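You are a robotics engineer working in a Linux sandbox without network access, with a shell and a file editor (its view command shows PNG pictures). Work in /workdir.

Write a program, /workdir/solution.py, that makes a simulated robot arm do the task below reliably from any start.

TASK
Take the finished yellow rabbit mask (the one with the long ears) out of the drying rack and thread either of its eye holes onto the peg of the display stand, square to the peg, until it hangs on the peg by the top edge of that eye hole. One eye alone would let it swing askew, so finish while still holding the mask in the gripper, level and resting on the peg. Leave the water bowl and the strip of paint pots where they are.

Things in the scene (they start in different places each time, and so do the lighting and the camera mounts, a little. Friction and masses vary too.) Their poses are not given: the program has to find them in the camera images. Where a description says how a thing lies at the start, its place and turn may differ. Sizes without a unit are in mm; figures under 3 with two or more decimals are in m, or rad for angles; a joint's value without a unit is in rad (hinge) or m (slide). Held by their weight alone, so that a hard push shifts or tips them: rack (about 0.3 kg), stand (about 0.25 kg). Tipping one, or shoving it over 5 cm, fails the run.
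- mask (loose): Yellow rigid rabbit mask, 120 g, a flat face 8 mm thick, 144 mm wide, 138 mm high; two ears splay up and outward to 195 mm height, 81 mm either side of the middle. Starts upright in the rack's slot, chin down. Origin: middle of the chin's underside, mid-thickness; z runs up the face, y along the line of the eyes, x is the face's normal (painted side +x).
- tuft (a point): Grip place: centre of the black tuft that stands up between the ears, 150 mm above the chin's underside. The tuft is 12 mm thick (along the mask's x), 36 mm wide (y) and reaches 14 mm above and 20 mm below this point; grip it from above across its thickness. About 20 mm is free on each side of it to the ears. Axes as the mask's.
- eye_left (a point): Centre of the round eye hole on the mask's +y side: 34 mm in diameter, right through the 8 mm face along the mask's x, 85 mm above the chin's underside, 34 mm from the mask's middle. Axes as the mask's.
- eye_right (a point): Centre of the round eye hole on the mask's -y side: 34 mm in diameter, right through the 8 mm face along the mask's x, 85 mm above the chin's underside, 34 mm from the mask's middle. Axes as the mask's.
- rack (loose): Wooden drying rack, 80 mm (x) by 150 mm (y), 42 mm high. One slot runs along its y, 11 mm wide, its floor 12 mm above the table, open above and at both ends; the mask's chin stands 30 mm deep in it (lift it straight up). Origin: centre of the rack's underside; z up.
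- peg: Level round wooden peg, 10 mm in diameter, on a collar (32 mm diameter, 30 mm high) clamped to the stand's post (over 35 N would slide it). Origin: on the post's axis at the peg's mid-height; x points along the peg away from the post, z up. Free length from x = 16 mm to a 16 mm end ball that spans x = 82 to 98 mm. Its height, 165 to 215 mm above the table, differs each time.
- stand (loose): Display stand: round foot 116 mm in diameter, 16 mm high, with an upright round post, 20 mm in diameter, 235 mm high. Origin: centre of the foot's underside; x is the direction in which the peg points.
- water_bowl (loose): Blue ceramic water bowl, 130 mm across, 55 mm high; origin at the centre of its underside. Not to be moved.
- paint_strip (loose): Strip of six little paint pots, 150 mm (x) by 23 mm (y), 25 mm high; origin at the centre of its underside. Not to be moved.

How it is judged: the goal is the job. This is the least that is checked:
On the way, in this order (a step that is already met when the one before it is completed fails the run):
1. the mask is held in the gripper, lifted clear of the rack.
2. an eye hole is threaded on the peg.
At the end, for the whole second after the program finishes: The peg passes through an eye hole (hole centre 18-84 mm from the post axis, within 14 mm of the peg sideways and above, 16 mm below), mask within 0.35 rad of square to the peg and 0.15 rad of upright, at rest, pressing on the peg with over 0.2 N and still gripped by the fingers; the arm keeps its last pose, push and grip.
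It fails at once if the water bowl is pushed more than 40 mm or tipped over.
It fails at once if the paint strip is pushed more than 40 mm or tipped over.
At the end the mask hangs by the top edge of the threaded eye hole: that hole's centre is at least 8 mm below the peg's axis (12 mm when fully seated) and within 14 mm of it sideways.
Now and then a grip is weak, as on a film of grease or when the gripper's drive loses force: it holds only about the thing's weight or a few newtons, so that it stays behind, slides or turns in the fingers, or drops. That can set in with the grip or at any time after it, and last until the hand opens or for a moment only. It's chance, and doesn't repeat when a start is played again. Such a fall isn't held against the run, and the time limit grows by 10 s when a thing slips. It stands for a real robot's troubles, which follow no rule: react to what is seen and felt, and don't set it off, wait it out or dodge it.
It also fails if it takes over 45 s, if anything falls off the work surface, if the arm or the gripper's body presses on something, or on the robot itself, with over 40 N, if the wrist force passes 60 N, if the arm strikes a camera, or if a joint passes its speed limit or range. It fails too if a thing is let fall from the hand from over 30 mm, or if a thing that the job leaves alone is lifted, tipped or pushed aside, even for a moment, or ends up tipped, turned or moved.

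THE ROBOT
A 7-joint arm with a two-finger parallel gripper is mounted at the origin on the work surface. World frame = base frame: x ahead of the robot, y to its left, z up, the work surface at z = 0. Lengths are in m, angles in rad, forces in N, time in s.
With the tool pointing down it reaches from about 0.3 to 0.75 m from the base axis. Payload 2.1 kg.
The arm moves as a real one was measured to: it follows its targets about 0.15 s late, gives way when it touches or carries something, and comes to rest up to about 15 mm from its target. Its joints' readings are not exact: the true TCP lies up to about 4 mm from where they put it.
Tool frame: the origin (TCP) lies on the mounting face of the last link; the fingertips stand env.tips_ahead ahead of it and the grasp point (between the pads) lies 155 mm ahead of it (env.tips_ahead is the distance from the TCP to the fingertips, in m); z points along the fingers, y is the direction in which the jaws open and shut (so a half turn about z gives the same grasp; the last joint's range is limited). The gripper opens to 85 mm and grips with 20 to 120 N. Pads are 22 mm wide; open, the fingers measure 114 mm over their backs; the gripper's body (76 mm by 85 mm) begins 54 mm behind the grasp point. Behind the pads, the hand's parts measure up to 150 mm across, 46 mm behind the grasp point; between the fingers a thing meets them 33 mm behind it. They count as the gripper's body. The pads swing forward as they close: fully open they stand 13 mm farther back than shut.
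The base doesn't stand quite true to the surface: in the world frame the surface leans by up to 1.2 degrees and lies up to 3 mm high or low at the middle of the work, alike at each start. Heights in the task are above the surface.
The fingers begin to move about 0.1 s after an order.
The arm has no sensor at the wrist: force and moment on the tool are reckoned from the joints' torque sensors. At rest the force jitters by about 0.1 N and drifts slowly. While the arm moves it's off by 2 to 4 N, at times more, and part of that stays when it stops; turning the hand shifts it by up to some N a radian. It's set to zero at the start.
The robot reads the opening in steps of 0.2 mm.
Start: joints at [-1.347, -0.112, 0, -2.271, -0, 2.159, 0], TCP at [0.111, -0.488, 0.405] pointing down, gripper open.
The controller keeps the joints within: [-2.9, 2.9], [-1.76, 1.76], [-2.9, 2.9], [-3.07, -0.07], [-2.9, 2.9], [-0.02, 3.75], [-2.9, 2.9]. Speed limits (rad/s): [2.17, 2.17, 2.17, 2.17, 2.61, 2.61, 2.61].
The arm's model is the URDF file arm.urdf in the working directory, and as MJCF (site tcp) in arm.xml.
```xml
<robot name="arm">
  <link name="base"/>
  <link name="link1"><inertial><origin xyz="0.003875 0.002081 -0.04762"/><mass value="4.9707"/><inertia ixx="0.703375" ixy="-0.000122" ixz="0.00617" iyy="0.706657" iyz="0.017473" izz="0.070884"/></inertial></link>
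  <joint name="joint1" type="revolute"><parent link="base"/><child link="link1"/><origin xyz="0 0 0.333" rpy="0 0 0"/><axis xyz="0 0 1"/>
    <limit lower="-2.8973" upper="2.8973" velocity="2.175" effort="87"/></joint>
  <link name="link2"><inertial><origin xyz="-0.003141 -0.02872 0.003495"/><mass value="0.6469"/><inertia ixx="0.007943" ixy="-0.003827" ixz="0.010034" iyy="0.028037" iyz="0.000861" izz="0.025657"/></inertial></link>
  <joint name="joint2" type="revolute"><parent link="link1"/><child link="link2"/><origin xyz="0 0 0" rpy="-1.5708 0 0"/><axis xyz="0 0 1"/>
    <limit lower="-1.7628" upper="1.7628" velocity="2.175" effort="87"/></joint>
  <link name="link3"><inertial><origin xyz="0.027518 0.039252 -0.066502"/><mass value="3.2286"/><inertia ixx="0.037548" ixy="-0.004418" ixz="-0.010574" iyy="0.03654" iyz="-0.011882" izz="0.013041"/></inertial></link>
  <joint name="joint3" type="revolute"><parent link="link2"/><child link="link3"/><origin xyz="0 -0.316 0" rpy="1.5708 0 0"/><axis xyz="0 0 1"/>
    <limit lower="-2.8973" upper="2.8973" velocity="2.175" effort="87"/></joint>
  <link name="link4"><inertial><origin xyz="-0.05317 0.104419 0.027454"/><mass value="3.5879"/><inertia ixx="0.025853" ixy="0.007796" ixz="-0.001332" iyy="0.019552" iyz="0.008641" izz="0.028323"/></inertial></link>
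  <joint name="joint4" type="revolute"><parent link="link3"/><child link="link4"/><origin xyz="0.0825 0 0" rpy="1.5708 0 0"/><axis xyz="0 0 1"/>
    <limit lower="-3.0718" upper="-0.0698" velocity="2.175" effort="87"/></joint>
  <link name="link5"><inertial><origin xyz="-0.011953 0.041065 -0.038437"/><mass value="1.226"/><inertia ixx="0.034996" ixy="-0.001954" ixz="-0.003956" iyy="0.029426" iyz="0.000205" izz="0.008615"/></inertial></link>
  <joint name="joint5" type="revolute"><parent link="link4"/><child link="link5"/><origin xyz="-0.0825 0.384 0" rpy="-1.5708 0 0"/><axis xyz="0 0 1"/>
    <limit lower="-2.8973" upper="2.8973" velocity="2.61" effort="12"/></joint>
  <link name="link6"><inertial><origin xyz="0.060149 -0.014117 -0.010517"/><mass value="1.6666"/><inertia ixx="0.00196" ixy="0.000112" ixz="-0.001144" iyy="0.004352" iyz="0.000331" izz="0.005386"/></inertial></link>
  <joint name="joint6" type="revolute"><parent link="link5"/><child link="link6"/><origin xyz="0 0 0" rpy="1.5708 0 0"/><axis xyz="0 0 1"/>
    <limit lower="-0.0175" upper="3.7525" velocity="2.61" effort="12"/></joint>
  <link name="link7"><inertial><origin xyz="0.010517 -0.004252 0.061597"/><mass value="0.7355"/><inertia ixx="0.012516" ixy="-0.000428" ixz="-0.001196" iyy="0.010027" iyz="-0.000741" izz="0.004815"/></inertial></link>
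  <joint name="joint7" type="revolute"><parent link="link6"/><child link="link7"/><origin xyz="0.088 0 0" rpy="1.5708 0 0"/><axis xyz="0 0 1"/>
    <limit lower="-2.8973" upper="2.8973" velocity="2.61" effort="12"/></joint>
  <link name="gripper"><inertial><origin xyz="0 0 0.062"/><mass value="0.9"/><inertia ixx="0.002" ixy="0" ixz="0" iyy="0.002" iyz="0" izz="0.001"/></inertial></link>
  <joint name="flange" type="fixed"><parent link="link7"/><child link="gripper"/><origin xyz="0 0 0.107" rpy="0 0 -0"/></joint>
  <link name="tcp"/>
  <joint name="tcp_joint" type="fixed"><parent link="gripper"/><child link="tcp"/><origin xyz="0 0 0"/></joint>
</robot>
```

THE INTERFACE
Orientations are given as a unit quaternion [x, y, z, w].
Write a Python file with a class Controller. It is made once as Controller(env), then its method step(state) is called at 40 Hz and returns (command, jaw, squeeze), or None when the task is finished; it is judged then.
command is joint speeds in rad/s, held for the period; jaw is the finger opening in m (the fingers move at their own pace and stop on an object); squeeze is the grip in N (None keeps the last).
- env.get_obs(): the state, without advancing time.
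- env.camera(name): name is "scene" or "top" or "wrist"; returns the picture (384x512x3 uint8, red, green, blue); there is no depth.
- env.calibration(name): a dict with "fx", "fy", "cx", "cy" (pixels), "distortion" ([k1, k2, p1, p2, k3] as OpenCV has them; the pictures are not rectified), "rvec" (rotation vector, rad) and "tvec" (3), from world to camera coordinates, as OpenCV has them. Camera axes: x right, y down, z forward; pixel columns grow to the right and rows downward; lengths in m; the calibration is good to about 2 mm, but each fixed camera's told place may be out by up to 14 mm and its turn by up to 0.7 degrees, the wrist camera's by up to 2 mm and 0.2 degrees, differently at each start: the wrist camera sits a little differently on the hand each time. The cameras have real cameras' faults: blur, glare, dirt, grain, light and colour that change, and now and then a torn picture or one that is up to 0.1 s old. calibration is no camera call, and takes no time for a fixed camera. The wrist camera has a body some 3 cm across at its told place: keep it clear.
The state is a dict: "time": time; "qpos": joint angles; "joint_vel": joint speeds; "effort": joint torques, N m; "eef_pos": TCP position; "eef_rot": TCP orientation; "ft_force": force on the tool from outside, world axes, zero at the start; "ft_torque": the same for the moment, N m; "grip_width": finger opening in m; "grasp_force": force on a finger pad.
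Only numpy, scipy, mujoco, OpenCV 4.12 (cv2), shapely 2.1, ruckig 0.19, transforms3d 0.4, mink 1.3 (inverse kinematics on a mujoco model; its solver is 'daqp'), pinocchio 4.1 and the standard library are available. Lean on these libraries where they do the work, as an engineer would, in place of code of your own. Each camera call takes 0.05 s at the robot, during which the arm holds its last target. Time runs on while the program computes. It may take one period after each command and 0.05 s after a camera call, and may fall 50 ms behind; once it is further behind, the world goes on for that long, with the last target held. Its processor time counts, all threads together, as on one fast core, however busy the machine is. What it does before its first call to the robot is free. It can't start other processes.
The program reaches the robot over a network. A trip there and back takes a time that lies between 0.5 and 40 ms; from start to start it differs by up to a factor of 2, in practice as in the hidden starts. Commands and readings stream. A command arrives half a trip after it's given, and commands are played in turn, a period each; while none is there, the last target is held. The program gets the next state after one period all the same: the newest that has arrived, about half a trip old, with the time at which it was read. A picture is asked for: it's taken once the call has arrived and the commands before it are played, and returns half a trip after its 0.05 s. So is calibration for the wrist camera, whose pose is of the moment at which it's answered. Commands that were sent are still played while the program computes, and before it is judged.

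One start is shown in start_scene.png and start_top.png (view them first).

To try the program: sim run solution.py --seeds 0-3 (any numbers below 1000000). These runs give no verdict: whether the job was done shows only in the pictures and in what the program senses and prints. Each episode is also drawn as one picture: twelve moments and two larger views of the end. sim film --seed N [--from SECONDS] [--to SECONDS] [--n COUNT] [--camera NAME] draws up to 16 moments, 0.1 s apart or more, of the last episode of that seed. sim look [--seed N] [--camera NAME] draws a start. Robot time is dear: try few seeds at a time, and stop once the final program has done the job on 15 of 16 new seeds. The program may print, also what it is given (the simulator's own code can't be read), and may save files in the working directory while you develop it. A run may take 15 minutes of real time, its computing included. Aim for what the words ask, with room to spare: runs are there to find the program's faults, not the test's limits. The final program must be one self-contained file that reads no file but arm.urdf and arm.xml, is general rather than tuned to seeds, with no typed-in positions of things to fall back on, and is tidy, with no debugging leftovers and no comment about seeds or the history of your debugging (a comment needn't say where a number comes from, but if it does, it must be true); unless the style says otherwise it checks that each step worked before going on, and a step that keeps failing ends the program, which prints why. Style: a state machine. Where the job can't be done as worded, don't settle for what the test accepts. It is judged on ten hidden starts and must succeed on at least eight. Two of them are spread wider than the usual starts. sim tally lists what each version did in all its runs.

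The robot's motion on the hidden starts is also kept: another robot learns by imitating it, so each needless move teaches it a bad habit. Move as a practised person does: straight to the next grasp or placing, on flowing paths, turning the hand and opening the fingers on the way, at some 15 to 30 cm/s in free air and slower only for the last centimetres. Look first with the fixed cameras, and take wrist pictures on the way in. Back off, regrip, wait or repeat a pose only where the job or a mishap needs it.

```bash
cd /workdir; ls -la; cat arm.xml; sim --help; nproc; python -V
```

View /workdir/start_scene.png

View /workdir/start_top.png

```text
total 444
drwxr-xr-x  3 agent agent   4096 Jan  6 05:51 .
drwxr-xr-x 23 root  root    4096 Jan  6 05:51 ..
-rw-r--r--  1 agent agent   3558 Jan  1  1970 arm.urdf
-rw-r--r--  1 agent agent   2530 Jan  1  1970 arm.xml
drwxr-xr-x  2 agent agent   4096 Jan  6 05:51 pics
-rw-r--r--  1 agent agent 244477 Jan  1  1970 start_scene.png
-rw-r--r--  1 agent agent 185042 Jan  1  1970 start_top.png
<mujoco model="arm">
  <compiler angle="radian" eulerseq="XYZ"/>
  <worldbody>
    <body name="link1" pos="0 0 0.333" euler="0 0 0">
      <joint name="joint1" axis="0 0 1" range="-2.8973 2.8973" armature="0.135"/>
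      <inertial pos="0.003875 0.002081 -0.04762" mass="4.9707" fullinertia="0.703375 0.706657 0.070884 -0.000122 0.00617 0.017473"/>
      <body name="link2" pos="0 0 0" euler="-1.5708 0 0">
        <joint name="joint2" axis="0 0 1" range="-1.7628 1.7628" armature="0.271"/>
        <inertial pos="-0.003141 -0.02872 0.003495" mass="0.6469" fullinertia="0.007943 0.028037 0.025657 -0.003827 0.010034 0.000861"/>
        <body name="link3" pos="0 -0.316 0" euler="1.5708 0 0">
          <joint name="joint3" axis="0 0 1" range="-2.8973 2.8973" armature="0.0984"/>
          <inertial pos="0.027518 0.039252 -0.066502" mass="3.2286" fullinertia="0.037548 0.03654 0.013041 -0.004418 -0.010574 -0.011882"/>
          <body name="link4" pos="0.0825 0 0" euler="1.5708 0 0">
            <joint name="joint4" axis="0 0 1" range="-3.0718 -0.0698" armature="0.0771"/>
            <inertial pos="-0.05317 0.104419 0.027454" mass="3.5879" fullinertia="0.025853 0.019552 0.028323 0.007796 -0.001332 0.008641"/>
            <body name="link5" pos="-0.0825 0.384 0" euler="-1.5708 0 0">
              <joint name="joint5" axis="0 0 1" range="-2.8973 2.8973" armature="0.0378"/>
              <inertial pos="-0.011953 0.041065 -0.038437" mass="1.226" fullinertia="0.034996 0.029426 0.008615 -0.001954 -0.003956 0.000205"/>
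              <body name="link6" pos="0 0 0" euler="1.5708 0 0">
                <joint name="joint6" axis="0 0 1" range="-0.0175 3.7525" armature="0.0402"/>
                <inertial pos="0.060149 -0.014117 -0.010517" mass="1.6666" fullinertia="0.00196 0.004352 0.005386 0.000112 -0.001144 0.000331"/>
                <body name="link7" pos="0.088 0 0" euler="1.5708 0 0">
                  <joint name="joint7" axis="0 0 1" range="-2.8973 2.8973" armature="0.0228"/>
                  <inertial pos="0.010517 -0.004252 0.061597" mass="0.7355" fullinertia="0.012516 0.010027 0.004815 -0.000428 -0.001196 -0.000741"/>
                  <body name="gripper" pos="0 0 0.107" euler="0 0 -0">
                    <inertial pos="0 0 0.062" mass="0.9" diaginertia="0.002 0.002 0.001"/>
                    <site name="tcp" pos="0 0 0"/>
                  </body>
                </body>
              </body>
            </body>
          </body>
        </body>
      </body>
    </body>
  </worldbody>
</mujoco>usage: sim [-h] {run,look,film,tally} ...

positional arguments:
  {run,look,film,tally}

options:
  -h, --help            show this help message and exit
4
Python 3.13.15
```

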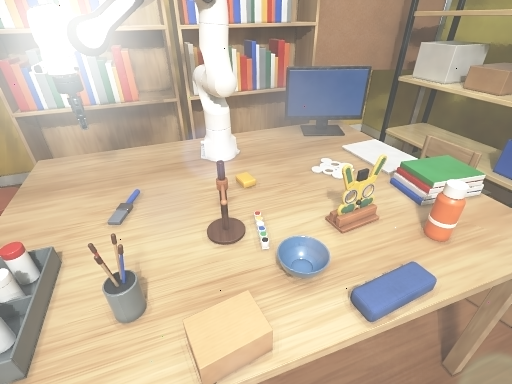

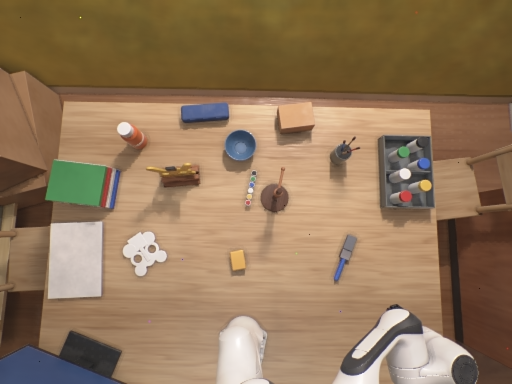

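```bash
cd /workdir; for c in run look film tally; do sim $c --help; done; ls pics; for s in 0 1 2 3 4 5; do sim look --seed $s; done; ls pics
```

```text
usage: sim run [-h] [--seeds SEEDS] [--film] program

positional arguments:
  program

options:
  -h, --help     show this help message and exit
  --seeds SEEDS
  --film
usage: sim look [-h] [--seed SEED] [--camera CAMERA]

options:
  -h, --help       show this help message and exit
  --seed SEED
  --camera CAMERA
usage: sim film [-h] [--seed SEED] [--from START] [--to STOP] [--n N]
                [--camera CAMERA]

options:
  -h, --help       show this help message and exit
  --seed SEED
  --from START
  --to STOP
  --n N
  --camera CAMERA
usage: sim tally [-h] [program]

positional arguments:
  program

options:
  -h, --help  show this help message and exit
picture: /workdir/pics/look_1.png
picture: /workdir/pics/look_2.png
picture: /workdir/pics/look_3.png
picture: /workdir/pics/look_4.png
picture: /workdir/pics/look_5.png
picture: /workdir/pics/look_6.png
look_1.png
look_2.png
look_3.png
look_4.png
look_5.png
look_6.png
```

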